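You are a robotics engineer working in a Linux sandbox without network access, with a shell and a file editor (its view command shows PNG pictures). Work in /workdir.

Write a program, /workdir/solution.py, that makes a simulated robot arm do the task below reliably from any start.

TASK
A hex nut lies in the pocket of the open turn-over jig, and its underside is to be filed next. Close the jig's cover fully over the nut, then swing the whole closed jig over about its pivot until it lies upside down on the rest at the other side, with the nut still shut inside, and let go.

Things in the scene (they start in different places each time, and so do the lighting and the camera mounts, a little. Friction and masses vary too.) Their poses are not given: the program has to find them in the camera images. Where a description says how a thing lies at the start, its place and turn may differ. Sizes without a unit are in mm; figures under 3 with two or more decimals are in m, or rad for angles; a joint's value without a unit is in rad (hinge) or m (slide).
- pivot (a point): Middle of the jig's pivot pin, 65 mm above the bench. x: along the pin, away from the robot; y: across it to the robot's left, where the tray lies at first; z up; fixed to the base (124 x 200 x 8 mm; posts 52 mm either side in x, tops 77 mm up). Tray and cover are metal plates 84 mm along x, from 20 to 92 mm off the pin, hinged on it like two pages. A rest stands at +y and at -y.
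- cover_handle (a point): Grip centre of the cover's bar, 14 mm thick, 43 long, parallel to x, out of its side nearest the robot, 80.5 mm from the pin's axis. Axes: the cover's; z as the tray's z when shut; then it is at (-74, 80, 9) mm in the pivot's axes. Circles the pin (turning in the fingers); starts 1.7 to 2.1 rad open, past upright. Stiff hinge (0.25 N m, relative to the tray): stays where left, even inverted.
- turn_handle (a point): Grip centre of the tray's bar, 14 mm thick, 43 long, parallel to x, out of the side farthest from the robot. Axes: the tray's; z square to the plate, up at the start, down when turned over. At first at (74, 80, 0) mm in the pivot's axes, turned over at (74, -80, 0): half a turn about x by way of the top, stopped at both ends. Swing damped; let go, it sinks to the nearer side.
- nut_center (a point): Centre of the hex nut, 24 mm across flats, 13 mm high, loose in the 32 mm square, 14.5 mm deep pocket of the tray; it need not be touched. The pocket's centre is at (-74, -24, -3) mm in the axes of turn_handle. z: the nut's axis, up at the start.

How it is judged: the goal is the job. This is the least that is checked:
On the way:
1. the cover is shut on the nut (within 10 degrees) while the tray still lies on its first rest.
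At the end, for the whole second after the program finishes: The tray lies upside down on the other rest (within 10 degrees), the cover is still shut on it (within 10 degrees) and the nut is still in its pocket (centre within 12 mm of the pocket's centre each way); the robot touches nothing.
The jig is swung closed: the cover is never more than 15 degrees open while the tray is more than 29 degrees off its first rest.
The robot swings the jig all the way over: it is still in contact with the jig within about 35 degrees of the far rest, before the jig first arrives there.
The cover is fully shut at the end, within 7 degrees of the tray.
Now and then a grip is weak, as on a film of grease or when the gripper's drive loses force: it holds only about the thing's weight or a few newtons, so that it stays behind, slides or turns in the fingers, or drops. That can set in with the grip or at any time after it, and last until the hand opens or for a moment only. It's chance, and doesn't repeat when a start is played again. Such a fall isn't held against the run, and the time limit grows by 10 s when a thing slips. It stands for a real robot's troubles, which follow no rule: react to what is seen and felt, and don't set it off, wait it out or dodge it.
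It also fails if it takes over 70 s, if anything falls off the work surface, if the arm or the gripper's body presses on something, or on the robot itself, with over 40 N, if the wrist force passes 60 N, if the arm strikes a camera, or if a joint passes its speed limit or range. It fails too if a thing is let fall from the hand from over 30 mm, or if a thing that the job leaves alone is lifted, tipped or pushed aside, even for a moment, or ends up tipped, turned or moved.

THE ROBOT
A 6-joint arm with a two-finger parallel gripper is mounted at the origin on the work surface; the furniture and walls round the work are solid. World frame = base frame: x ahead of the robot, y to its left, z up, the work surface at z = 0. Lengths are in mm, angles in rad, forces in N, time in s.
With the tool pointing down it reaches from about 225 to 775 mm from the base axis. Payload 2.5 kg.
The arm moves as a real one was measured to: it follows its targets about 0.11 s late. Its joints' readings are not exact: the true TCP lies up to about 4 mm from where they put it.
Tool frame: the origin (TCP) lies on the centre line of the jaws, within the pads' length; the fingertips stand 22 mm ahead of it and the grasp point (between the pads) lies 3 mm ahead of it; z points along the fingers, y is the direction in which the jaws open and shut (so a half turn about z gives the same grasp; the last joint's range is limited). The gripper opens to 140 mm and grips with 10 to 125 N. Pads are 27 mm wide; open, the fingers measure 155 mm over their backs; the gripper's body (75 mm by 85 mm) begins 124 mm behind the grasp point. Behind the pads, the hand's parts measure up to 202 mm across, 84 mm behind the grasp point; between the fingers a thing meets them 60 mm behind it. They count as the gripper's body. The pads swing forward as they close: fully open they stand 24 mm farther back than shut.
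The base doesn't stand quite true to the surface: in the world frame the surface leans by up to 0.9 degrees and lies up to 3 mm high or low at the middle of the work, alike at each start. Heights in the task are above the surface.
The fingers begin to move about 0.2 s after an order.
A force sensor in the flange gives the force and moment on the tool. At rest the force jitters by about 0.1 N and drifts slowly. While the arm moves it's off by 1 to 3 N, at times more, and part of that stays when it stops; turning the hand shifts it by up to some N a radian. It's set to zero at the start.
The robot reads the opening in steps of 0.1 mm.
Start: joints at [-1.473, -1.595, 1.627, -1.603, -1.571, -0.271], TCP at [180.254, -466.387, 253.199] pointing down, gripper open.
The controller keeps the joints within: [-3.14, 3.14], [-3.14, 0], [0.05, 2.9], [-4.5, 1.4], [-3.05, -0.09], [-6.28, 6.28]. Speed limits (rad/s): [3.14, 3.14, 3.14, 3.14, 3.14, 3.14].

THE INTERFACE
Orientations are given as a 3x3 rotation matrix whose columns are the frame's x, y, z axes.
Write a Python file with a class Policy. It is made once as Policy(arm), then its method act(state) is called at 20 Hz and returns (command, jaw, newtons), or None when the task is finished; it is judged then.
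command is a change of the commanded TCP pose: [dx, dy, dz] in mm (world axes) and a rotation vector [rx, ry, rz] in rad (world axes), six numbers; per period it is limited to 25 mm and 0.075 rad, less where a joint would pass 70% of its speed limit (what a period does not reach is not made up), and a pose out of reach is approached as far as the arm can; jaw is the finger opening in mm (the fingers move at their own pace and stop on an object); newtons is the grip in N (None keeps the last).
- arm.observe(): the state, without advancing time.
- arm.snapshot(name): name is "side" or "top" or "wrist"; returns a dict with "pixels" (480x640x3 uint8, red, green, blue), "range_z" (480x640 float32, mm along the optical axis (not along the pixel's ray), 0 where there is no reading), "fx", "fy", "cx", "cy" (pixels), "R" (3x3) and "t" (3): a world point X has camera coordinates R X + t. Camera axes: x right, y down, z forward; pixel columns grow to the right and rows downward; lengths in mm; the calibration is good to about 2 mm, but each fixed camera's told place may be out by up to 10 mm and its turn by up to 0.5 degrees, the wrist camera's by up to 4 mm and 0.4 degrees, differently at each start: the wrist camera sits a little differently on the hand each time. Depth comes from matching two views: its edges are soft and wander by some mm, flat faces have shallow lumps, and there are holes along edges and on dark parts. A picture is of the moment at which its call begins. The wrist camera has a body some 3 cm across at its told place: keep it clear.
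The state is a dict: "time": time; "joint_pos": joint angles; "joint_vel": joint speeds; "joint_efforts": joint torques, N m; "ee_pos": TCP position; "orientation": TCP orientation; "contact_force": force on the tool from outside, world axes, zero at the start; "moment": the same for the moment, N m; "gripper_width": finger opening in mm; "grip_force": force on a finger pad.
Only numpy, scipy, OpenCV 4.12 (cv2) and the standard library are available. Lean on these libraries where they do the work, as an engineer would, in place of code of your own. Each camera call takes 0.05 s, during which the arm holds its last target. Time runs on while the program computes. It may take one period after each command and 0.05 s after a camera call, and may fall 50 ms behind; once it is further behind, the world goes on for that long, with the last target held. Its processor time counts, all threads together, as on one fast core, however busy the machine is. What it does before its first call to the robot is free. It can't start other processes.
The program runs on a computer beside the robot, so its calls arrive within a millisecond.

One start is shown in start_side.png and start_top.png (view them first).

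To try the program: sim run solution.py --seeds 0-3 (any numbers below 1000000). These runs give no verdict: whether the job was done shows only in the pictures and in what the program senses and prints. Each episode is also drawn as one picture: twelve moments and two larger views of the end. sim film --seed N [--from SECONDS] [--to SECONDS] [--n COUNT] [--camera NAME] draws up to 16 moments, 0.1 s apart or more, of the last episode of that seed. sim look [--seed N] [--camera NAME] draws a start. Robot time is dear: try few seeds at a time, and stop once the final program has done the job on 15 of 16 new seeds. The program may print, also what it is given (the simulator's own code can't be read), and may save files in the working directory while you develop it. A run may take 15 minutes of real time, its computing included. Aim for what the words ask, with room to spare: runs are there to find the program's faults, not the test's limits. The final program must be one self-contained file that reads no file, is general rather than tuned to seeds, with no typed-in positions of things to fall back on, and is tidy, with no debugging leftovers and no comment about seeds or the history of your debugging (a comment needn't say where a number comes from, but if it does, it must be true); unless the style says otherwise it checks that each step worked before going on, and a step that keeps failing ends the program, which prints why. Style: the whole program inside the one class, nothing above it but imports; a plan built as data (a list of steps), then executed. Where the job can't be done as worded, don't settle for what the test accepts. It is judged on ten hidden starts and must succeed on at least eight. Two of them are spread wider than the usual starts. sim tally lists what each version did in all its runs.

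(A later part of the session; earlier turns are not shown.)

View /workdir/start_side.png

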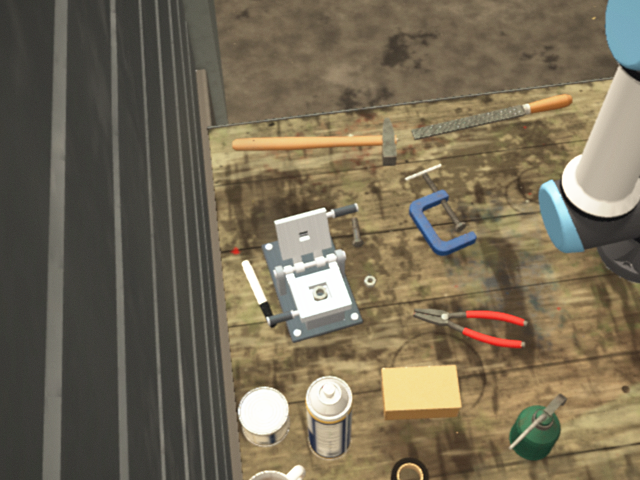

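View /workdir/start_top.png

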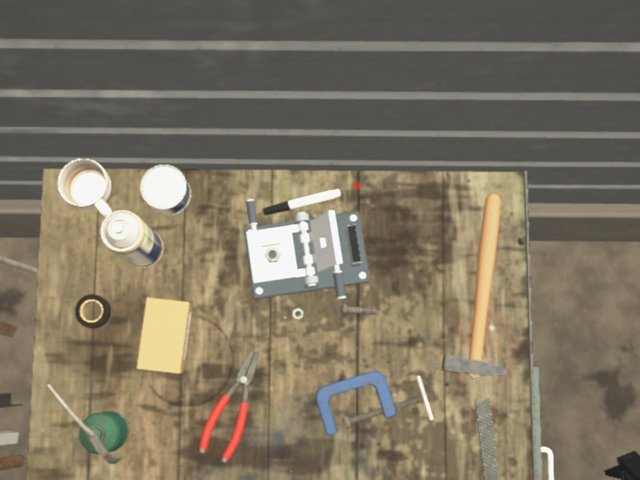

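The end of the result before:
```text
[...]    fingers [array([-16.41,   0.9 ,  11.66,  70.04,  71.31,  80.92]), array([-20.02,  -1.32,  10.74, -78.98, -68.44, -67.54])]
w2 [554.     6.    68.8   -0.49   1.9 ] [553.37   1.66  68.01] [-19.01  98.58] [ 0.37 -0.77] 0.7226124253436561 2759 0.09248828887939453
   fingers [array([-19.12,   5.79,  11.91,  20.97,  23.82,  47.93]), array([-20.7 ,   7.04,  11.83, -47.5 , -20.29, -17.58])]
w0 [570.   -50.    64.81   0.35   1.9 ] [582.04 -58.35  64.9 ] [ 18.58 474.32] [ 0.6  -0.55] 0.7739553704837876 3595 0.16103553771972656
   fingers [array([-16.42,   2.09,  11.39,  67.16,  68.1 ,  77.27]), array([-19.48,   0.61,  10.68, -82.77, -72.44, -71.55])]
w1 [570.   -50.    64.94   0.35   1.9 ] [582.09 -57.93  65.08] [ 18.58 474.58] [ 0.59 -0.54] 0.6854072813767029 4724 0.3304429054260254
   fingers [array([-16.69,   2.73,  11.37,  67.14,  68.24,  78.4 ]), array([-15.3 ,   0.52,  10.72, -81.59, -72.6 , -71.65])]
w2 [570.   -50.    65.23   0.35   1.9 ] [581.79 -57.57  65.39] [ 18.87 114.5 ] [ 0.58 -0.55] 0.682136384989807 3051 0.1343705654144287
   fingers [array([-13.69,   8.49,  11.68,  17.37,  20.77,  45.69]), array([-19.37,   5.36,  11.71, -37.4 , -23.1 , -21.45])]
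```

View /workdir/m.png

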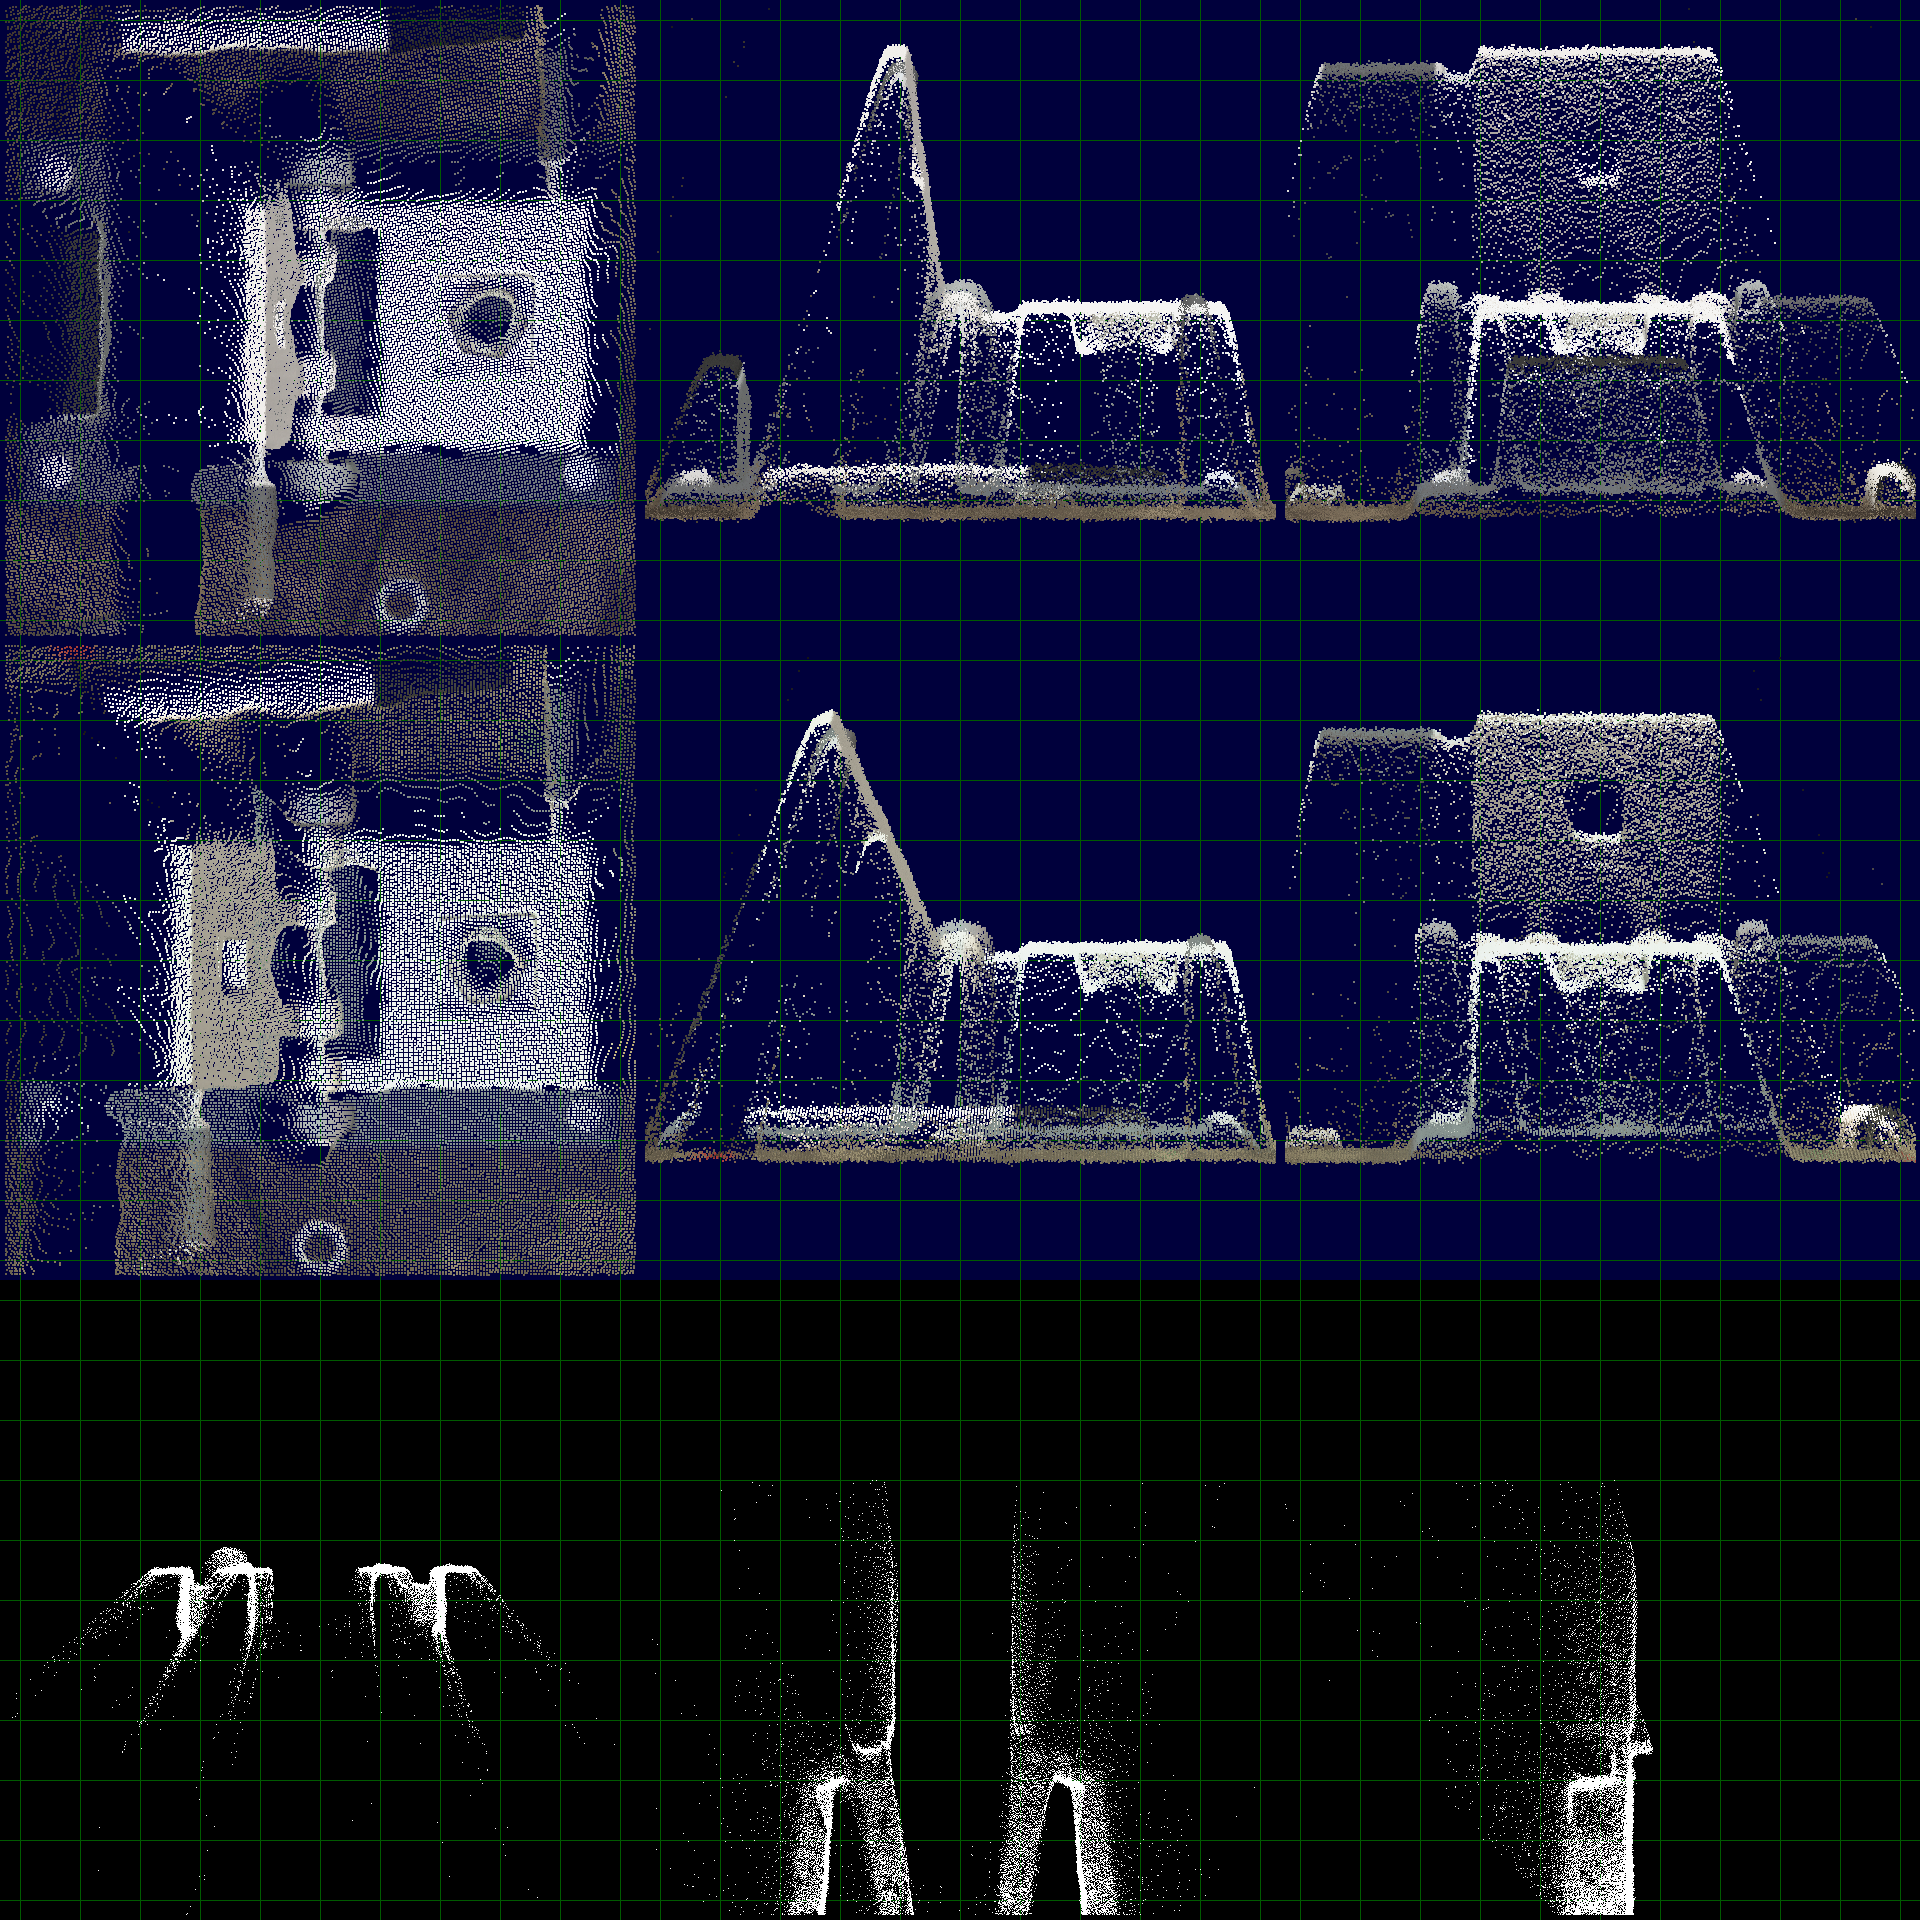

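```bash
cd /workdir; cat > solution.py <<'E'
import cv2
import numpy as np
from scipy.optimize import least_squares
from scipy.spatial.transform import Rotation


class Policy:
    """Shuts the cover of the turn-over jig, then swings the closed jig over.

    The hand points down throughout. It pinches a bar across the jig's y axis and
    carries it round the pin while the bar turns between the pads.

    Units are mm, rad, N and s. Jig coordinates are those of the pivot. A leaf is
    the tray or the cover; its angle is its turn about the pin from the first rest.
    Actions are generators of robot commands and raise Policy.Fault when they fail.
    """

    class Fault(Exception):
        """An action or a check did not work out."""

    # The jig.
    PIN_HEIGHT = 65.0
    BAR_RADIUS = 7.0
    BARS = {"cover": (-74.0, 80.0, 9.0), "tray": (74.0, 80.0, 0.0)}
    ANGLE_TOLERANCE = np.radians(3.5)

    # The hand. Its axes keep the wrist camera on the robot's side, away from the wall.
    HAND_AXES = np.diag([-1.0, 1.0, -1.0])
    TRAVEL_HEIGHT = 150.0
    VIEW_POINT = (40.0, 20.0, TRAVEL_HEIGHT)
    GRIP_DEPTH = 6.0  # how far the bar lies behind the TCP
    JAW_VIEW = 140.0
    JAW_CLEAR = 45.0
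    GRIP_FORCE = 20.0

    # Motion and touch.
    PERIOD = 0.05
    SWING_RATE = 0.6
    SEAT_RATE = 0.12
    SEAT_ZONE = 0.1  # the angle before a stop from which the hand feels its way
    OVERTRAVEL = 0.2
    SEAT_FORCE = 10.0
    BUMP_FORCE = 15.0
    JAM_FORCE = 32.0
    YIELD_DEADBAND = 3.0
    YIELD_GAIN = 0.02  # mm per N and period
    YIELD_LIMIT = 5.0

    ATTEMPTS = 4

    def __init__(self, arm):
        self.arm = arm
        self.state = None
        self.target = None  # commanded TCP position
        self.jaw = self.JAW_VIEW
        self.force_zero = np.zeros(3)
        self.camera_error = 0.0  # of the wrist camera, along the tool's y axis
        self.pivot = None
        self.axes = None
        self.angles = {}
        self.commands = self.execute(self.make_plan())

    def act(self, state):
        self.state = state
        if self.target is None:
            self.target = np.array(state["ee_pos"], float)
        return next(self.commands, None)

    # ------------------------------------------------------------------ plan

    def make_plan(self):
        """Each step has actions, actions to do afterwards in any case, and a check."""
        def swing_step(name, leaf, goal):
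            return {
                "name": name,
                "actions": [(self.reach, leaf), (self.grip,), (self.carry, leaf, goal)],
                "afterwards": [(self.let_go,), (self.go_to_view,), (self.read_angles,)],
                "check": (self.check_closed_at, goal),
            }

        return [
            {
                "name": "locate the jig",
                "actions": [(self.find_jig,), (self.go_to_view,), (self.fit_jig,),
                            (self.read_angles,)],
                "afterwards": [],
                "check": (self.check_tray_at, 0.0),
            },
            swing_step("shut the cover", "cover", 0.0),
            swing_step("turn the jig over", "tray", np.pi),
        ]

    def execute(self, plan):
        for step in plan:
            for _ in range(self.ATTEMPTS):
                yield from self.perform(step["name"], step["actions"])
                if (yield from self.perform(step["name"], step["afterwards"] + [step["check"]])):
                    break
            else:
                print(f"Stopped: could not {step['name']} in {self.ATTEMPTS} attempts.")
                return
        print("Done: the jig lies closed on the far rest.")

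    def perform(self, name, actions):
        """Runs actions up to the first fault, which it prints. Returns whether all worked."""
        try:
            for action, *arguments in actions:
                yield from action(*arguments) or ()
        except self.Fault as fault:
            print(f"{self.state['time']:.1f} s, {name}: {fault}")
            return False
        return True

    def check_tray_at(self, goal):
        if not self.angles:
            raise self.Fault("the jig has not been measured")
        error = abs(self.angles["tray"] - goal)
        if error > self.ANGLE_TOLERANCE:
            raise self.Fault(f"the tray is {np.degrees(error):.0f} degrees off its rest")

    def check_closed_at(self, goal):
        self.check_tray_at(goal)
        gap = self.angles["cover"] - self.angles["tray"]
        if gap > self.ANGLE_TOLERANCE:
            raise self.Fault(f"the cover is {np.degrees(gap):.0f} degrees open")

    # ---------------------------------------------------------------- seeing

    def cloud(self, camera):
        """A camera's depth readings as world points."""
        shot = self.arm.snapshot(camera)
        rows, columns = np.nonzero(shot["range_z"] > 0)
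        rays = np.column_stack([(columns - shot["cx"]) / shot["fx"],
                                (rows - shot["cy"]) / shot["fy"], np.ones(len(rows))])
        return (rays * shot["range_z"][rows, columns, None] - shot["t"]) @ shot["R"]

    def bench_plane(self, points):
        """Coefficients (a, b, c) of the bench top, z = a x + b y + c."""
        points = points[np.abs(points[:, 2]) < 25][::10]
        if len(points) < 200:
            raise self.Fault("the bench is not in view")
        terms = np.column_stack([points[:, :2], np.ones(len(points))])
        keep = np.ones(len(points), bool)
        for tolerance in (10, 5, 3, 2, 2):
            plane = np.linalg.lstsq(terms[keep], points[keep, 2], rcond=None)[0]
            keep = np.abs(terms @ plane - points[:, 2]) < tolerance
        return plane

    def find_jig(self):
        """Rough pose: matches the open jig's heights against the top camera's height map."""
        yield from self.wait(0.05)
        corner, extent, cell, half = np.array([200, -500]), np.array([600, 1000]), 4, 30
        points = self.cloud("top")
        points = points[((points[:, :2] > corner) & (points[:, :2] < corner + extent)).all(1)]
        plane = self.bench_plane(points)
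        heights = np.full(extent // cell, -np.inf)
        cells = ((points[:, :2] - corner) / cell).astype(int)
        np.maximum.at(heights, tuple(cells.T), points[:, 2] - points[:, :2] @ plane[:2] - plane[2])
        layers = np.dstack([(heights > low) & (heights < high)
                            for low, high in ((-15, 25), (53, 83), (85, 165))]).astype(np.float32)

        u, v = np.mgrid[-half:half + 1, -half:half + 1] * cell
        matches = []
        for yaw in np.radians(np.arange(-60, 61, 4)):
            x, y = np.cos(yaw) * u + np.sin(yaw) * v, np.cos(yaw) * v - np.sin(yaw) * u
            bare = ((abs(abs(x) - 60) < 12) & (abs(y - 42) < 24)
                    | (abs(x) < 60) & (abs(y - 110) < 12))
            tray = (abs(x) < 42) & (abs(y - 56) < 36) | (abs(x - 70) < 26) & (abs(y - 80) < 7)
            cover = (abs(x) < 42) & (abs(y + 22) < 18)
            template = np.dstack([bare, tray, cover]).astype(np.float32)
            scores = cv2.matchTemplate(layers, template / template.sum(), cv2.TM_CCORR)
            _, score, _, (column, row) = cv2.minMaxLoc(scores)
            matches.append((score, row, column, yaw))
        score, row, column, yaw = max(matches)
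        if score < 0.5:
            raise self.Fault("nothing on the bench looks like the open jig")
        x, y = corner + (np.array([row, column]) + half + 0.5) * cell
        self.pivot = np.array([x, y, self.PIN_HEIGHT])
        self.axes = Rotation.from_euler("z", yaw).as_matrix()

    def fit_jig(self):
        """Exact pose: fits a solid model of the open jig to the wrist camera's points."""
        yield from self.wait(0.05)
        self.calibrate_wrist_camera()
        points = self.wrist_cloud()
        plane = self.bench_plane(points[np.linalg.norm(points - self.pivot, axis=1) < 250])
        lean = Rotation.from_rotvec([plane[1], -plane[0], 0.0])
        x, y, z = self.to_jig(points).T
        points = points[(abs(x) < 115) & (np.hypot(y, z) < 110) & (z > -3)][::4]
        if len(points) < 500:
            raise self.Fault("the wrist camera does not see the jig")

        def axes_of(pose):
            return (lean * Rotation.from_euler("z", pose[3])).as_matrix()

        def misfit(pose):
            return self.model_distance((points - pose[:3]) @ axes_of(pose), pose[4])

        # The pose is the pivot's position, its yaw and the cover's angle.
        pose = [*self.pivot[:2], plane @ [*self.pivot[:2], 1.0] + self.PIN_HEIGHT,
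                np.arctan2(self.axes[1, 0], self.axes[0, 0]), 1.9]
        play = np.array([40.0, 40.0, 5.0, 0.5, 0.6])
        bounds = (pose - play, pose + play)
        for loss in ("soft_l1", "cauchy"):
            pose = least_squares(misfit, pose, bounds=bounds, loss=loss, f_scale=1.5,
                                 x_scale=[1, 1, 1, 0.01, 0.01], ftol=1e-5, max_nfev=40).x
        if np.median(np.abs(misfit(pose))) > 2.0:
            raise self.Fault("what the wrist camera sees does not fit the jig")
        self.pivot, self.axes = pose[:3], axes_of(pose)

    def model_distance(self, points, cover_angle):
        """Signed distance from points in jig coordinates to the plates, bars and hinge."""
        def solid(excess):
            return np.linalg.norm(np.maximum(excess, 0), axis=1) + np.minimum(excess.max(1), 0)

        def box(offsets, half_sizes):
            return solid(np.abs(offsets) - half_sizes)

        def rod(offsets, half_length, radius):
            x, y, z = offsets.T
            return solid(np.column_stack([abs(x) - half_length, np.hypot(y, z) - radius]))

        on_cover = points @ Rotation.from_euler("x", cover_angle).as_matrix()
        return np.min([
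            box(points - (0, 56, -4), (42, 36, 8.5)),
            rod(points - self.BARS["tray"], 24, self.BAR_RADIUS),
            box(on_cover - (0, 56, 9), (42, 36, 4)),
            rod(on_cover - self.BARS["cover"], 24, self.BAR_RADIUS),
            rod(points, 60, 7),
            rod(np.abs(points) - (52, 0, 0), 6, 12),
        ], axis=0)

    def calibrate_wrist_camera(self):
        """The open pads lie evenly about the TCP, so their apparent middle is the camera's error."""
        x, y, z = ((self.cloud("wrist") - self.state["ee_pos"]) @ self.state["orientation"]).T
        pads = (abs(x) < 7) & (abs(z + 25) < 15) & (abs(abs(y) - self.JAW_VIEW / 2) < 8)
        faces = [y[pads & (y > 0)], y[pads & (y < 0)]]
        if min(map(len, faces)) > 50:
            self.camera_error = np.mean([np.median(face) for face in faces])

    def wrist_cloud(self):
        return self.cloud("wrist") - self.camera_error * self.state["orientation"][:, 1]

    def read_angles(self):
        """Measures both leaves' angles, once two looks in a row show them at a standstill."""
        self.angles = {}
        previous = np.inf
        for _ in range(15):
            points = self.to_jig(self.wrist_cloud())
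            angles = np.array([self.leaf_angle(points, leaf) for leaf in self.BARS])
            if np.all(np.abs(angles - previous) < 0.015):
                self.angles = dict(zip(self.BARS, (angles + previous) / 2))
                return
            previous = angles
            yield from self.wait(0.15)
        raise self.Fault("the bars are hidden or keep moving")

    def leaf_angle(self, points, leaf):
        """The angle at which the upper side of a leaf's bar meets most points; NaN if unseen."""
        x, y, z = points.T
        near = (abs(x - self.BARS[leaf][0]) < 14) & (abs(np.hypot(y, z) - 80) < 12) & (z > -25)
        candidates = np.radians(np.arange(-8, 188, 0.25))
        offsets = points[near, 1:] - self.bar_centre(leaf, candidates)[:, None, 1:]
        misses = np.linalg.norm(offsets, axis=2) - self.BAR_RADIUS
        votes = (np.exp(-(misses / 1.5) ** 2) * (offsets[..., 1] > 0)).sum(axis=1)
        return candidates[votes.argmax()] if votes.max() > 40 else np.nan

    # -------------------------------------------------------------- geometry

    def to_jig(self, points):
        return (points - self.pivot) @ self.axes

    def to_world(self, point):
        return self.pivot + self.axes @ point

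    def bar_centre(self, leaf, angle):
        return Rotation.from_rotvec(np.multiply.outer(angle, (1, 0, 0))).apply(self.BARS[leaf])

    def grip_point(self, leaf, angle):
        """Where the TCP belongs to hold a leaf's bar, in jig coordinates."""
        return self.bar_centre(leaf, angle) - (0, 0, self.GRIP_DEPTH)

    # ---------------------------------------------------------------- moving

    def force(self):
        """Force on the hand since the last tare, in the jig's axes."""
        return (self.state["contact_force"] - self.force_zero) @ self.axes

    def tare(self):
        self.force_zero = np.array(self.state["contact_force"], float)

    def command(self, position, turn=(0.0, 0.0, 0.0)):
        shift, self.target = position - self.target, position
        return np.concatenate([shift, turn]), self.jaw, self.GRIP_FORCE

    def wait(self, seconds):
        for _ in range(round(seconds / self.PERIOD)):
            yield self.command(self.target)

    def ease(self, seconds):
        """Shares of a motion, one per period, that start and stop smoothly."""
        share = np.linspace(0, 1, int(max(seconds, 0.4) / self.PERIOD) + 2)[1:]
        return share ** 2 * (3 - 2 * share)

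    def move(self, point, speed=200.0, guarded=False):
        """Goes straight to a point in jig coordinates, squaring the hand to the jig."""
        start, path = self.target, self.to_world(point) - self.target
        turn = Rotation.from_matrix(
            self.axes @ self.HAND_AXES @ self.state["orientation"].T).as_rotvec()
        done = 0.0
        for share in self.ease(max(np.linalg.norm(path) / speed, np.linalg.norm(turn) / 0.7)):
            yield self.command(start + share * path, (share - done) * turn)
            done = share
            if guarded and np.linalg.norm(self.force()) > self.BUMP_FORCE:
                raise self.Fault("the hand met something on its way")
        yield from self.wait(0.25)

    def await_jaw(self):
        for _ in range(60):
            if abs(self.state["gripper_width"] - self.jaw) < 2:
                return
            yield self.command(self.target)
        raise self.Fault("the fingers did not reach their opening")

    def go_to_view(self):
        self.jaw = self.JAW_VIEW
        yield from self.move(self.VIEW_POINT)
        yield from self.await_jaw()

    def reach(self, leaf):
        """Lowers the parted fingers round a leaf's bar."""
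        point = self.grip_point(leaf, self.angles[leaf])
        self.jaw = self.JAW_CLEAR
        yield from self.move((*point[:2], self.TRAVEL_HEIGHT))
        yield from self.await_jaw()
        self.tare()
        yield from self.move(point, speed=90.0, guarded=True)
        self.tare()

    def give_way(self, direction):
        """One period's shift of the hand that eases the force along a unit direction."""
        push = self.force() @ direction
        excess = push - np.clip(push, -self.YIELD_DEADBAND, self.YIELD_DEADBAND)
        return self.YIELD_GAIN * excess * direction

    def grip(self):
        """Closes on the bar and lets it centre the hand."""
        self.jaw = 0.0
        widths = []
        while len(widths) < 12 or (np.ptp(widths[-6:]) > 0.3 and len(widths) < 60):
            yield self.command(self.target + self.axes @ self.give_way(np.array([0.0, 1.0, 0.0])))
            widths.append(self.state["gripper_width"])
        if abs(widths[-1] - 2 * self.BAR_RADIUS) > 4:
            raise self.Fault(f"the fingers stopped at {widths[-1]:.0f} mm, not on the bar")

    def holding(self):
        return self.state["gripper_width"] > 1.4 * self.BAR_RADIUS

    def carry(self, leaf, goal):
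        yield from self.swing(leaf, self.angles[leaf], goal)

    def swing(self, leaf, start, goal):
        """Leads the held bar round the pin until the leaf is felt to sit on its stop."""
        sense = 1.0 if goal > np.pi / 2 else -1.0
        angle, rate = start, 0.0
        slack = self.to_jig(self.target) - self.grip_point(leaf, angle)
        while (remaining := sense * (goal - angle)) > -self.OVERTRAVEL:
            outward = self.bar_centre(leaf, angle) * (0, 1, 1)
            outward /= np.linalg.norm(outward)
            resistance = -sense * self.force() @ np.cross((1, 0, 0), outward)
            if not self.holding():
                raise self.Fault("the bar slipped out of the fingers")
            if remaining < self.SEAT_ZONE and resistance > self.SEAT_FORCE:
                return
            if np.linalg.norm(self.force()) > self.JAM_FORCE:
                raise self.Fault("the bar does not follow the hand")
            rate = min(rate + 1.2 * self.PERIOD, self.SWING_RATE,
                       self.SEAT_RATE + 2.0 * max(remaining - self.SEAT_ZONE, 0.0))
            angle += sense * rate * self.PERIOD
            self.angles[leaf] = angle
            slack = np.clip(slack + self.give_way(outward), -self.YIELD_LIMIT, self.YIELD_LIMIT)
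            yield self.command(self.to_world(self.grip_point(leaf, angle) + slack))

    def let_go(self):
        """Parts the fingers and lifts them clear of the jig."""
        self.jaw = self.JAW_CLEAR
        yield self.command(np.array(self.state["ee_pos"], float))
        yield from self.await_jaw()
        yield from self.move((*self.to_jig(self.target)[:2], self.TRAVEL_HEIGHT), speed=150.0)
E
cat > devtail.py <<'E'

import pickle
Base=Policy
class Policy(Base):
    def __init__(s,arm):
        super().__init__(arm); s.log=[]; s.tag=''; s.clouds=[]
        np.set_printoptions(precision=2,suppress=True,linewidth=200)
    def perform(s,name,actions):
        for a in actions:
            s.tag=a[0].__name__
            ok=yield from Base.perform(s,name,[a])
            if s.tag=='find_jig': print('coarse',s.pivot,np.degrees(np.arctan2(s.axes[1,0],s.axes[0,0])).round(1))
            if s.tag=='fit_jig': print('fine',s.pivot,np.degrees(np.arctan2(s.axes[1,0],s.axes[0,0])).round(1),'cam',round(s.camera_error,1))
            if s.tag in('read_angles','carry'): print(s.tag,round(s.state['time'],1),np.degrees(list(s.angles.values())))
            if not ok: return False
        return True
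    def act(s,st):
        r=Base.act(s,st)
        if s.pivot is not None:
            s.log.append((s.tag,np.r_[st['time'],s.to_jig(s.target),s.to_jig(st['ee_pos']),s.force(),st['gripper_width'],st['grip_force'],np.degrees([s.angles.get('cover',0),s.angles.get('tray',0)]),st['moment']@s.axes[:,0]]))
        if r is None:
            n='data/log_%d_%d.pkl'%tuple(s.pivot[:2]); pickle.dump(s.log,open(n,'wb')); print(n)
        return r
E
cat > show.py <<'E'
import sys,pickle
L=pickle.load(open(sys.argv[1],'rb')); k=int(sys.argv[2])
for i,(t,v) in enumerate(L):
    if (t in('grip','carry') and i%k==0) or t!=L[i-1][0] or t!=L[i-2][0]=='carry': print('%-11s'%t,' '.join('%6.1f'%x for x in v))
E
cat solution.py devtail.py > dev.py; sim run dev.py --seeds 0; python3 show.py $(ls -t data/log*|head -1) 2
```

```text
seed 0: ran (29.93 s, 0.38 s of it while the program computed)
  peaks (forces smoothed over 0.04 s; joint_speed as a share of its limit): {'wrist_N': 23.55, 'joint_speed': 0.53}
  printed:
    coarse [558.   2.  65.] -24.0
    fine [552.8   -0.23  67.42] -18.6 cam 1.4
    read_angles 4.5 [98.    0.38]
    carry 12.2 [-6.15  0.38]
    read_angles 14.9 [0.25 0.38]
    carry 25.9 [  0.25 187.69]
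    read_angles 28.6 [179.5  179.75]
    Done: the jig lies closed on the far rest.
    data/log_552_0.pkl
seed 0 drawn, picture: /workdir/pics/film_4_0.png
1 run
go_to_view     0.1 -154.5 -581.2  188.2 -154.6 -581.5  188.2   -0.0   -0.1    0.0  140.0    0.0    0.0    0.0   -0.0
fit_jig        3.9   40.0   20.0  150.0   40.0   20.0  150.0   10.5  -15.3   -0.6  140.0    0.0    0.0    0.0   -0.5
read_angles    3.9   47.6   18.3  147.2   47.6   18.3  147.3    8.7  -16.1   -1.0  140.0    0.0    0.0    0.0   -0.5
reach          4.5   45.6   17.7  147.3   47.6   18.3  147.2    8.6  -15.9   -0.8  140.0    0.0   98.0    0.4   -0.5
grip           6.6  -74.0  -20.0   72.0  -74.0  -20.0   72.0    0.0    0.0    0.0   45.0    0.0   98.0    0.4   -0.5
grip           6.7  -74.0  -20.0   72.0  -74.0  -20.0   72.0    0.2   -0.1   -0.3   45.0    0.0   98.0    0.4   -0.5
grip           6.8  -74.0  -20.0   72.0  -74.0  -20.0   72.0   -0.4    0.1   -0.0   45.0    0.0   98.0    0.4   -0.5
grip           6.9  -74.0  -20.0   72.0  -74.0  -20.0   72.0   -0.4   -0.0   -0.4   22.7    0.0   98.0    0.4   -0.5
grip           7.0  -74.0  -20.0   72.0  -74.0  -19.9   72.0   -0.4    1.1   -0.3   12.8   23.8   98.0    0.4   -0.2
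grip           7.1  -74.0  -20.0   72.0  -74.0  -19.9   72.0    0.1    1.0   -0.8   12.8   23.8   98.0    0.4   -0.2
carry          7.2  -74.0  -19.8   72.0  -74.0  -19.9   72.0   -0.6    1.0   -0.4   12.8   23.8   97.8    0.4   -0.2
carry          7.3  -74.0  -18.6   72.3  -74.0  -19.8   72.0   -0.0    0.9   -0.5   12.8   23.8   97.0    0.4   -0.3
carry          7.4  -74.0  -16.5   72.8  -74.0  -19.3   72.1    0.8   -3.5   -2.6   12.8   23.6   95.4    0.4   -1.5
carry          7.5  -74.0  -13.4   73.4  -74.1  -18.2   72.4    0.6   -5.6   -2.8   12.8   23.7   93.2    0.4   -2.5
carry          7.6  -74.0   -9.4   74.0  -74.0  -15.9   73.0   -0.9   -7.4    0.8   12.8   24.0   90.3    0.4   -3.2
carry          7.7  -74.0   -4.6   74.5  -74.0  -12.5   73.8   -5.2   -9.5    7.4   12.8   24.4   86.8    0.4   -3.7
carry          7.8  -74.0    0.2   75.0  -73.9   -8.2   74.7   -7.0   -8.8   12.6   12.8   24.8   83.4    0.4   -4.0
carry          7.9  -74.0    5.1   75.1  -73.8   -3.3   75.2   -5.5   -8.7   12.0   12.8   24.6   80.0    0.4   -3.6
carry          8.0  -74.0    9.9   74.9  -73.8    1.6   75.5   -4.0   -8.6    9.2   12.8   24.3   76.5    0.4   -3.3
carry          8.1  -74.0   14.7   74.3  -73.7    6.5   75.5   -1.4   -6.8    5.3   12.8   23.9   73.1    0.4   -3.2
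carry          8.2  -74.0   19.4   73.5  -73.7   11.3   75.2   -1.2   -7.1    5.3   12.8   23.8   69.6    0.4   -3.1
carry          8.3  -74.0   24.1   72.3  -73.6   16.2   74.4   -0.6   -6.6    5.1   12.8   23.8   66.2    0.4   -2.9
carry          8.4  -74.0   28.7   70.8  -73.6   20.9   73.4   -1.3   -6.7    5.9   12.8   23.8   62.8    0.4   -2.8
carry          8.5  -74.0   33.2   69.0  -73.5   25.6   72.1   -0.3   -6.1    6.8   12.8   23.9   59.3    0.4   -2.6
carry          8.6  -74.0   37.5   66.9  -73.5   30.0   70.3   -0.4   -5.1    6.2   12.8   24.2   55.9    0.4   -2.4
carry          8.7  -74.0   41.7   64.5  -73.5   34.5   68.4    0.6   -6.3    4.1   12.8   24.0   52.4    0.4   -2.6
carry          8.8  -74.0   45.8   61.9  -73.5   38.8   66.1    1.2   -4.2    7.0   12.8   24.3   49.0    0.4   -2.3
carry          8.9  -74.0   49.7   59.0  -73.4   43.0   63.7    0.6   -5.2    4.4   12.8   24.2   45.6    0.4   -2.4
carry          9.0  -74.0   53.4   55.9  -73.4   46.9   60.9    1.2   -6.8    5.0   12.8   24.3   42.1    0.4   -2.7
carry          9.1  -74.0   56.9   52.6  -73.4   50.7   58.0   -0.1   -5.5    6.4   12.8   24.5   38.7    0.4   -2.2
carry          9.2  -74.0   60.3   49.1  -73.4   54.6   54.9    1.2   -4.7    6.2   12.8   24.5   35.3    0.4   -2.2
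carry          9.3  -74.0   63.4   45.4  -73.4   57.9   51.5    1.8   -4.9    5.6   12.8   24.7   31.8    0.4   -2.3
carry          9.4  -74.0   66.2   41.5  -73.4   61.1   47.8    1.7   -4.8    4.6   12.8   24.8   28.4    0.4   -2.3
carry          9.5  -74.0   68.9   37.5  -73.4   64.1   44.0    2.2   -5.2    4.9   12.8   25.1   24.9    0.4   -2.4
carry          9.6  -74.0   71.3   33.3  -73.3   66.9   40.1    1.6   -5.0    5.4   13.0   25.3   21.5    0.4   -2.4
carry          9.7  -74.0   73.4   29.0  -73.3   69.4   36.0    2.3   -5.1    5.4   13.0   25.5   18.1    0.4   -2.2
carry          9.8  -74.0   75.0   25.1  -73.3   71.7   31.8    1.6   -4.5    5.4   13.0   25.8   15.1    0.4   -2.1
carry          9.9  -74.0   76.2   21.9  -73.3   73.7   27.7    1.5   -4.2    5.6   13.0   26.0   12.6    0.4   -1.9
carry         10.0  -74.0   77.1   19.2  -73.3   75.2   24.2    1.0   -3.0    5.5   13.0   26.2   10.7    0.4   -1.7
carry         10.1  -74.0   77.7   17.1  -73.3   76.3   21.3    1.6   -1.0    6.1   13.0   26.4    9.1    0.4   -1.4
carry         10.2  -74.0   78.2   15.3  -73.3   77.2   18.8    1.8   -1.2    5.9   13.0   26.5    7.8    0.4   -1.3
carry         10.3  -74.0   78.5   13.9  -73.3   77.8   16.9    2.0   -1.4    6.1   13.0   26.6    6.7    0.4   -1.1
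carry         10.4  -74.0   78.8   12.8  -73.3   78.2   15.3    1.1   -0.7    6.4   13.0   26.7    5.9    0.4   -1.0
carry         10.5  -74.0   79.0   11.8  -73.3   78.6   14.0    1.7    0.4    6.4   13.0   26.8    5.2    0.4   -0.8
carry         10.6  -74.0   79.2   10.8  -73.3   78.9   13.0    1.4    0.1    6.7   13.0   26.9    4.5    0.4   -0.8
carry         10.7  -74.0   79.3    9.9  -73.3   79.1   12.0    2.1    0.6    7.1   13.0   26.9    3.8    0.4   -0.7
carry         10.8  -74.0   79.5    8.9  -73.3   79.4   11.1    1.0    0.2    7.2   13.0   27.0    3.1    0.4   -0.6
carry         10.9  -74.0   79.7    8.0  -73.3   79.6   10.1    1.0    1.2    7.6   13.0   27.0    2.4    0.4   -0.4
carry         11.0  -74.0   79.8    7.0  -73.3   79.8    9.2    1.8    1.6    6.3   13.0   27.1    1.8    0.4   -0.3
carry         11.1  -74.0   79.9    6.1  -73.3   80.0    8.2    1.3    1.3    5.8   13.0   27.1    1.1    0.4   -0.2
carry         11.2  -74.0   80.1    5.1  -73.3   80.1    7.3    0.9    2.0    5.8   13.0   27.2    0.4    0.4   -0.1
carry         11.3  -74.0   80.2    4.2  -73.3   80.3    6.3    0.7    2.0    6.1   13.0   27.2   -0.3    0.4    0.0
carry         11.4  -74.0   80.3    3.2  -73.3   80.5    5.4    0.5    2.6    6.5   13.0   27.3   -1.0    0.4    0.2
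carry         11.5  -74.0   80.4    2.2  -73.3   80.6    4.4    1.0    3.4    5.8   13.0   27.3   -1.7    0.4    0.3
carry         11.6  -74.0   80.5    1.3  -73.4   80.8    3.5    1.3    3.9    6.3   13.0   27.4   -2.4    0.4    0.4
carry         11.7  -74.0   80.6    0.3  -73.3   80.9    2.5    1.6    3.8    7.2   13.0   27.4   -3.1    0.4    0.4
carry         11.8  -74.0   80.7   -0.6  -73.4   81.1    1.5    2.3    4.0    6.6   13.0   27.4   -3.7    0.4    0.5
carry         11.9  -74.0   80.8   -1.6  -73.4   81.2    0.6    1.7    3.8    6.2   13.0   27.5   -4.4    0.4    0.5
carry         12.0  -74.0   80.9   -2.6  -73.4   81.3   -0.4    2.1    4.4    6.5   13.0   27.5   -5.1    0.4    0.6
carry         12.1  -74.0   81.0   -3.5  -73.4   81.4   -1.3    1.7    4.5    6.5   13.0   27.6   -5.8    0.4    0.6
let_go        12.2  -73.3   81.5   -2.2  -73.3   81.5   -2.2   -0.6    4.2   12.1   13.0   28.2   -6.1    0.4    0.5
let_go        12.2  -73.3   81.5   -2.2  -73.2   81.6   -2.4   -3.0    3.2   16.8   13.0   28.7   -6.1    0.4    0.2
go_to_view    13.8  -71.4   80.5  150.0  -73.3   81.6  150.0    0.1   -0.1   -1.0   45.0    0.0   -6.1    0.4   -0.5
read_angles   14.7   40.0   20.0  150.0   39.9   20.0  149.9    0.0    0.3   -1.0  140.0    0.0    0.0    0.0   -0.5
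reach         14.9   41.2   22.1  150.0   40.0   20.0  150.0    0.1    0.2   -1.2  140.0    0.0    0.2    0.4   -0.5
grip          17.7   74.0   80.0   -5.5   74.0   80.0   -5.5    0.0    0.0    0.0   45.0    0.0    0.2    0.4   -0.5
grip          17.8   74.0   80.0   -5.5   74.0   80.0   -5.5    0.4   -0.0    0.0   45.0    0.0    0.2    0.4   -0.5
grip          17.9   74.0   80.0   -5.5   74.0   80.0   -5.5    0.1   -0.0    0.0   45.0    0.0    0.2    0.4   -0.5
grip          18.0   74.0   80.0   -5.5   74.0   80.0   -5.5    0.2    0.1   -0.1   22.7    0.0    0.2    0.4   -0.5
grip          18.1   74.0   80.0   -5.5   74.0   80.1   -5.4    0.3    1.1    1.0   13.0   23.3    0.2    0.4   -0.2
grip          18.2   74.0   80.0   -5.5   74.0   80.1   -5.4    0.4    1.0    1.3   13.0   23.3    0.2    0.4   -0.2
carry         18.3   74.0   80.0   -5.2   74.0   80.1   -5.4    0.4    1.3    1.1   13.0   23.3    0.2    0.5   -0.2
carry         18.4   74.0   80.0   -4.0   74.0   80.1   -5.3    1.4    2.0   -0.8   13.0   23.1    0.2    1.4   -0.1
carry         18.5   74.0   79.9   -1.9   73.9   80.1   -4.8    2.9    1.7   -3.4   13.0   22.9    0.2    3.0    0.1
carry         18.6   74.0   79.7    1.2   73.9   80.1   -3.3    3.9    2.8   -5.1   13.0   22.7    0.2    5.2    0.4
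carry         18.7   74.0   79.2    5.3   73.9   80.0   -0.8    3.5    3.5   -6.5   13.0   22.5    0.2    8.1    0.6
carry         18.8   74.0   78.4   10.0   73.9   79.7    2.7    4.1    4.4   -5.3   13.0   22.4    0.2   11.5    0.7
carry         18.9   74.0   77.3   14.7   73.9   79.2    7.1    5.0    4.8   -5.5   13.0   22.2    0.2   15.0    0.9
carry         19.0   74.0   75.9   19.3   73.9   78.4   11.8    3.9    4.9   -5.9   13.0   22.1    0.2   18.4    1.2
carry         19.1   74.0   74.3   23.8   73.9   77.3   16.5    3.4    6.2   -5.1   13.0   22.0    0.2   21.9    1.5
carry         19.2   74.0   72.5   28.2   73.9   76.0   21.2    2.3    7.0   -3.6   13.0   21.8    0.2   25.3    1.9
carry         19.3   74.0   70.4   32.6   74.0   74.5   25.7    2.5    8.4   -3.8   13.0   21.7    0.2   28.7    2.3
carry         19.4   74.0   68.1   36.8   74.0   72.7   30.2    2.7    9.7   -2.8   13.0   21.6    0.2   32.2    2.6
carry         19.5   74.0   65.6   40.9   74.0   70.7   34.5    2.3   10.9   -1.2   13.0   21.6    0.2   35.6    3.0
carry         19.6   74.0   62.9   44.8   74.0   68.5   38.8    3.0   12.7   -0.1   13.0   21.5    0.2   39.0    3.3
carry         19.7   74.0   60.0   48.7   74.0   66.0   43.0    1.4   12.8    1.3   13.0   21.5    0.2   42.5    3.5
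carry         19.8   74.0   56.9   52.3   74.0   63.3   47.0    1.7   13.4    2.6   13.0   21.4    0.2   45.9    3.7
carry         19.9   74.0   53.6   55.8   74.0   60.5   50.8   -0.0   13.7    3.6   13.0   21.4    0.2   49.4    4.0
carry         20.0   74.0   50.1   59.2   74.0   57.4   54.5    0.3   14.1    6.0   13.0   21.4    0.2   52.8    4.2
carry         20.1   74.0   46.5   62.3   74.0   54.1   58.1   -1.1   15.8    6.3   13.0   21.4    0.2   56.2    4.4
carry         20.2   74.0   42.7   65.3   74.0   50.7   61.5   -1.5   15.2    9.1   13.0   21.4    0.2   59.7    4.5
carry         20.3   74.0   38.7   68.0   74.0   47.0   64.7   -2.5   14.8   11.1   13.0   21.4    0.2   63.1    4.6
carry         20.4   74.0   34.6   70.6   74.0   43.2   67.7   -2.7   15.6   12.5   13.0   21.4    0.2   66.6    4.6
carry         20.5   74.0   30.4   72.9   74.0   39.2   70.4   -3.9   15.6   14.2   13.0   21.3    0.2   70.0    4.6
carry         20.6   74.0   26.1   75.1   74.0   35.0   73.0   -4.7   16.0   16.2   13.0   21.3    0.2   73.4    4.5
carry         20.7   74.0   21.6   76.9   73.9   30.7   75.4   -5.4   14.6   16.7   13.0   21.2    0.2   76.9    4.3
carry         20.8   74.0   17.0   77.9   73.9   26.3   77.5   -7.8   12.7   16.1   13.0   20.9    0.2   80.3    3.8
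carry         20.9   74.0   12.4   78.5   74.0   21.3   78.6   -6.1   10.6   15.6   13.0   21.1    0.2   83.7    3.0
carry         21.0   74.0    7.6   78.9   73.9   16.4   79.4   -6.2    8.6   16.3   13.0   21.3    0.2   87.2    2.6
carry         21.1   74.0    2.9   79.0   73.9   11.5   79.9   -5.6    7.6   15.7   13.0   21.5    0.2   90.6    2.2
carry         21.2   74.0   -1.9   78.8   73.9    6.6   80.1   -6.8    7.1   15.5   13.0   21.6    0.2   94.1    1.8
carry         21.3   74.0   -6.8   78.3   73.9    1.6   79.9   -7.3    7.6   14.3   13.0   21.7    0.2   97.5    1.5
carry         21.4   74.0  -11.5   77.5   73.8   -3.3   79.5   -6.9    5.2   13.1   13.0   21.8    0.2  100.9    1.1
carry         21.5   74.0  -16.3   76.5   73.8   -8.3   78.8   -7.0    4.3   11.7   13.0   21.9    0.2  104.4    0.9
carry         21.6   74.0  -21.0   75.2   73.7  -13.1   77.7   -6.8    4.1   10.2   13.0   21.9    0.2  107.8    0.7
carry         21.7   74.0  -25.5   73.6   73.7  -17.9   76.4   -6.1    4.2    8.9   13.0   22.0    0.2  111.2    0.6
carry         21.8   74.0  -30.0   71.7   73.6  -22.6   74.8   -5.6    4.6    8.0   13.0   22.1    0.2  114.7    0.6
carry         21.9   74.0  -34.3   69.6   73.6  -27.1   72.9   -5.5    3.1    7.7   13.0   22.1    0.2  118.1    0.6
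carry         22.0   74.0  -38.5   67.2   73.5  -31.5   70.8   -6.3    3.2    6.0   13.0   22.2    0.2  121.6    0.6
carry         22.1   74.0  -42.5   64.5   73.4  -35.8   68.4   -5.2    3.4    5.3   13.0   22.4    0.2  125.0    0.7
carry         22.2   74.0  -46.4   61.7   73.4  -39.9   65.9   -5.7    3.9    3.5   13.0   22.5    0.2  128.4    0.8
carry         22.3   74.0  -50.1   58.6   73.4  -43.8   63.1   -6.5    3.8    4.2   13.0   22.7    0.2  131.9    0.7
carry         22.4   74.0  -53.5   55.3   73.3  -47.6   60.1   -6.4    4.3    4.1   13.0   22.9    0.2  135.3    0.7
carry         22.5   74.0  -56.8   51.8   73.3  -51.2   56.9   -7.4    2.5    4.6   13.0   23.1    0.2  138.7    0.6
carry         22.6   74.0  -59.9   48.1   73.3  -54.6   53.4   -7.7    2.5    4.6   13.0   23.3    0.2  142.2    0.4
carry         22.7   74.0  -62.7   44.2   73.2  -57.9   49.8   -7.5    1.8    4.7   13.0   23.5    0.2  145.6    0.3
carry         22.8   74.0  -65.3   40.1   73.2  -60.9   46.0   -7.7    1.3    4.4   13.0   23.8    0.2  149.1    0.1
carry         22.9   74.0  -67.6   35.9   73.2  -63.7   42.1   -8.2    1.7    5.5   13.0   24.0    0.2  152.5   -0.2
carry         23.0   74.0  -69.7   31.6   73.2  -66.3   38.0   -9.9   -1.0    5.6   13.0   24.3    0.2  155.9   -0.6
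carry         23.1   74.0  -71.6   27.2   73.2  -68.7   33.7   -9.5   -2.0    6.5   13.0   24.5    0.2  159.4   -1.0
carry         23.2   74.0  -73.2   22.7   73.2  -70.9   29.4  -11.2   -2.8    5.5   13.0   24.7    0.2  162.8   -1.4
carry         23.3   74.0  -74.3   18.9   73.1  -72.8   24.9  -10.1   -5.0    6.0   13.0   25.0    0.2  165.6   -1.8
carry         23.4   74.0  -75.2   15.8   73.1  -74.4   20.8   -9.9   -5.7    5.9   13.0   25.1    0.2  167.9   -2.2
carry         23.5   74.0  -75.9   13.2   73.1  -75.5   17.2   -9.2   -5.5    5.9   13.0   25.3    0.2  169.8   -2.3
carry         23.6   74.0  -76.4   11.1   73.1  -76.4   14.4   -8.2   -6.6    5.1   13.0   25.4    0.2  171.3   -2.5
carry         23.7   74.0  -76.8    9.5   73.1  -77.0   12.0  -10.8   -7.2    5.8   13.0   25.5    0.2  172.5   -2.5
carry         23.8   74.0  -77.1    8.1   73.1  -77.5   10.1   -8.6   -6.1    5.1   13.0   25.5    0.2  173.5   -2.5
carry         23.9   74.0  -77.4    7.0   73.1  -77.8    8.5   -8.9   -6.2    4.1   13.0   25.6    0.2  174.3   -2.4
carry         24.0   74.0  -77.6    6.0   73.1  -78.1    7.2   -9.0   -6.0    4.0   13.0   25.6    0.2  175.0   -2.3
carry         24.1   74.0  -77.8    5.1   73.1  -78.3    6.2   -8.4   -5.9    3.4   13.0   25.7    0.2  175.7   -2.2
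carry         24.2   74.0  -78.0    4.1   73.1  -78.5    5.2   -8.6   -5.7    4.2   13.0   25.7    0.2  176.3   -2.2
carry         24.3   74.0  -78.2    3.1   73.1  -78.6    4.2   -8.1   -5.1    4.1   13.0   25.7    0.2  177.0   -2.1
carry         24.4   74.0  -78.3    2.2   73.1  -78.8    3.3   -8.6   -6.0    4.2   13.0   25.8    0.2  177.7   -2.1
carry         24.5   74.0  -78.5    1.2   73.1  -78.9    2.3   -9.2   -5.5    3.5   13.0   25.8    0.2  178.4   -2.1
carry         24.6   74.0  -78.6    0.3   73.1  -79.1    1.3   -8.8   -4.6    4.4   13.0   25.9    0.2  179.1   -2.0
carry         24.7   74.0  -78.7   -0.7   73.1  -79.2    0.4   -9.8   -4.6    4.2   13.0   25.9    0.2  179.8   -2.0
carry         24.8   74.0  -78.8   -1.7   73.1  -79.3   -0.6  -10.1   -5.0    3.8   13.0   25.9    0.2  180.5   -2.0
carry         24.9   74.0  -78.8   -2.6   73.1  -79.4   -1.6   -9.3   -5.1    3.8   13.0   26.0    0.2  181.2   -2.1
carry         25.0   74.0  -78.9   -3.6   73.0  -79.5   -2.5   -8.7   -5.7    3.6   13.0   26.0    0.2  181.8   -2.1
carry         25.1   74.0  -78.9   -4.5   73.0  -79.6   -3.5   -8.9   -5.2    2.6   13.0   26.1    0.2  182.5   -2.1
carry         25.2   74.0  -79.0   -5.5   73.0  -79.6   -4.5   -8.8   -5.8    2.8   13.0   26.1    0.2  183.2   -2.1
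carry         25.3   74.0  -79.1   -6.5   73.0  -79.7   -5.4   -8.6   -6.3    3.6   13.0   26.1    0.2  183.9   -2.2
carry         25.4   74.0  -79.1   -7.4   73.0  -79.8   -6.4   -8.6   -5.5    2.9   13.0   26.2    0.2  184.6   -2.1
carry         25.5   74.0  -79.1   -8.4   73.0  -79.8   -7.4   -8.6   -5.5    3.7   13.0   26.2    0.2  185.3   -2.2
carry         25.6   74.0  -79.1   -9.4   73.0  -79.8   -8.3   -7.8   -5.7    2.9   13.0   26.3    0.2  186.0   -2.2
carry         25.7   74.0  -79.1  -10.3   73.0  -79.8   -9.3   -9.1   -6.0    3.4   13.0   26.3    0.2  186.7   -2.2
carry         25.8   74.0  -79.1  -11.3   73.0  -79.9  -10.3   -8.7   -5.5    4.0   13.0   26.3    0.2  187.4   -2.2
let_go        25.9   73.1  -79.9  -11.1   73.1  -79.9  -11.1  -12.7   -5.9   11.7   13.0   27.2    0.2  187.7   -2.3
let_go        25.9   73.1  -79.9  -11.1   73.1  -79.9  -11.2  -13.9   -5.8   16.4   13.0   27.6    0.2  187.7   -2.2
go_to_view    27.6   72.3  -77.5  150.0   73.1  -79.8  150.0    0.7    1.0    1.4   45.0    0.0    0.2  187.7   -0.5
read_angles   28.4   40.0   20.0  150.0   40.0   20.0  150.0    1.3    0.6    1.3  140.0    0.0    0.0    0.0   -0.5
check_closed_at   28.6   40.0   20.0  150.0   40.0   20.0  150.0    1.4    1.0    1.1  140.0    0.0  179.5  179.8   -0.5
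```

View /workdir/pics/film_4_0.png

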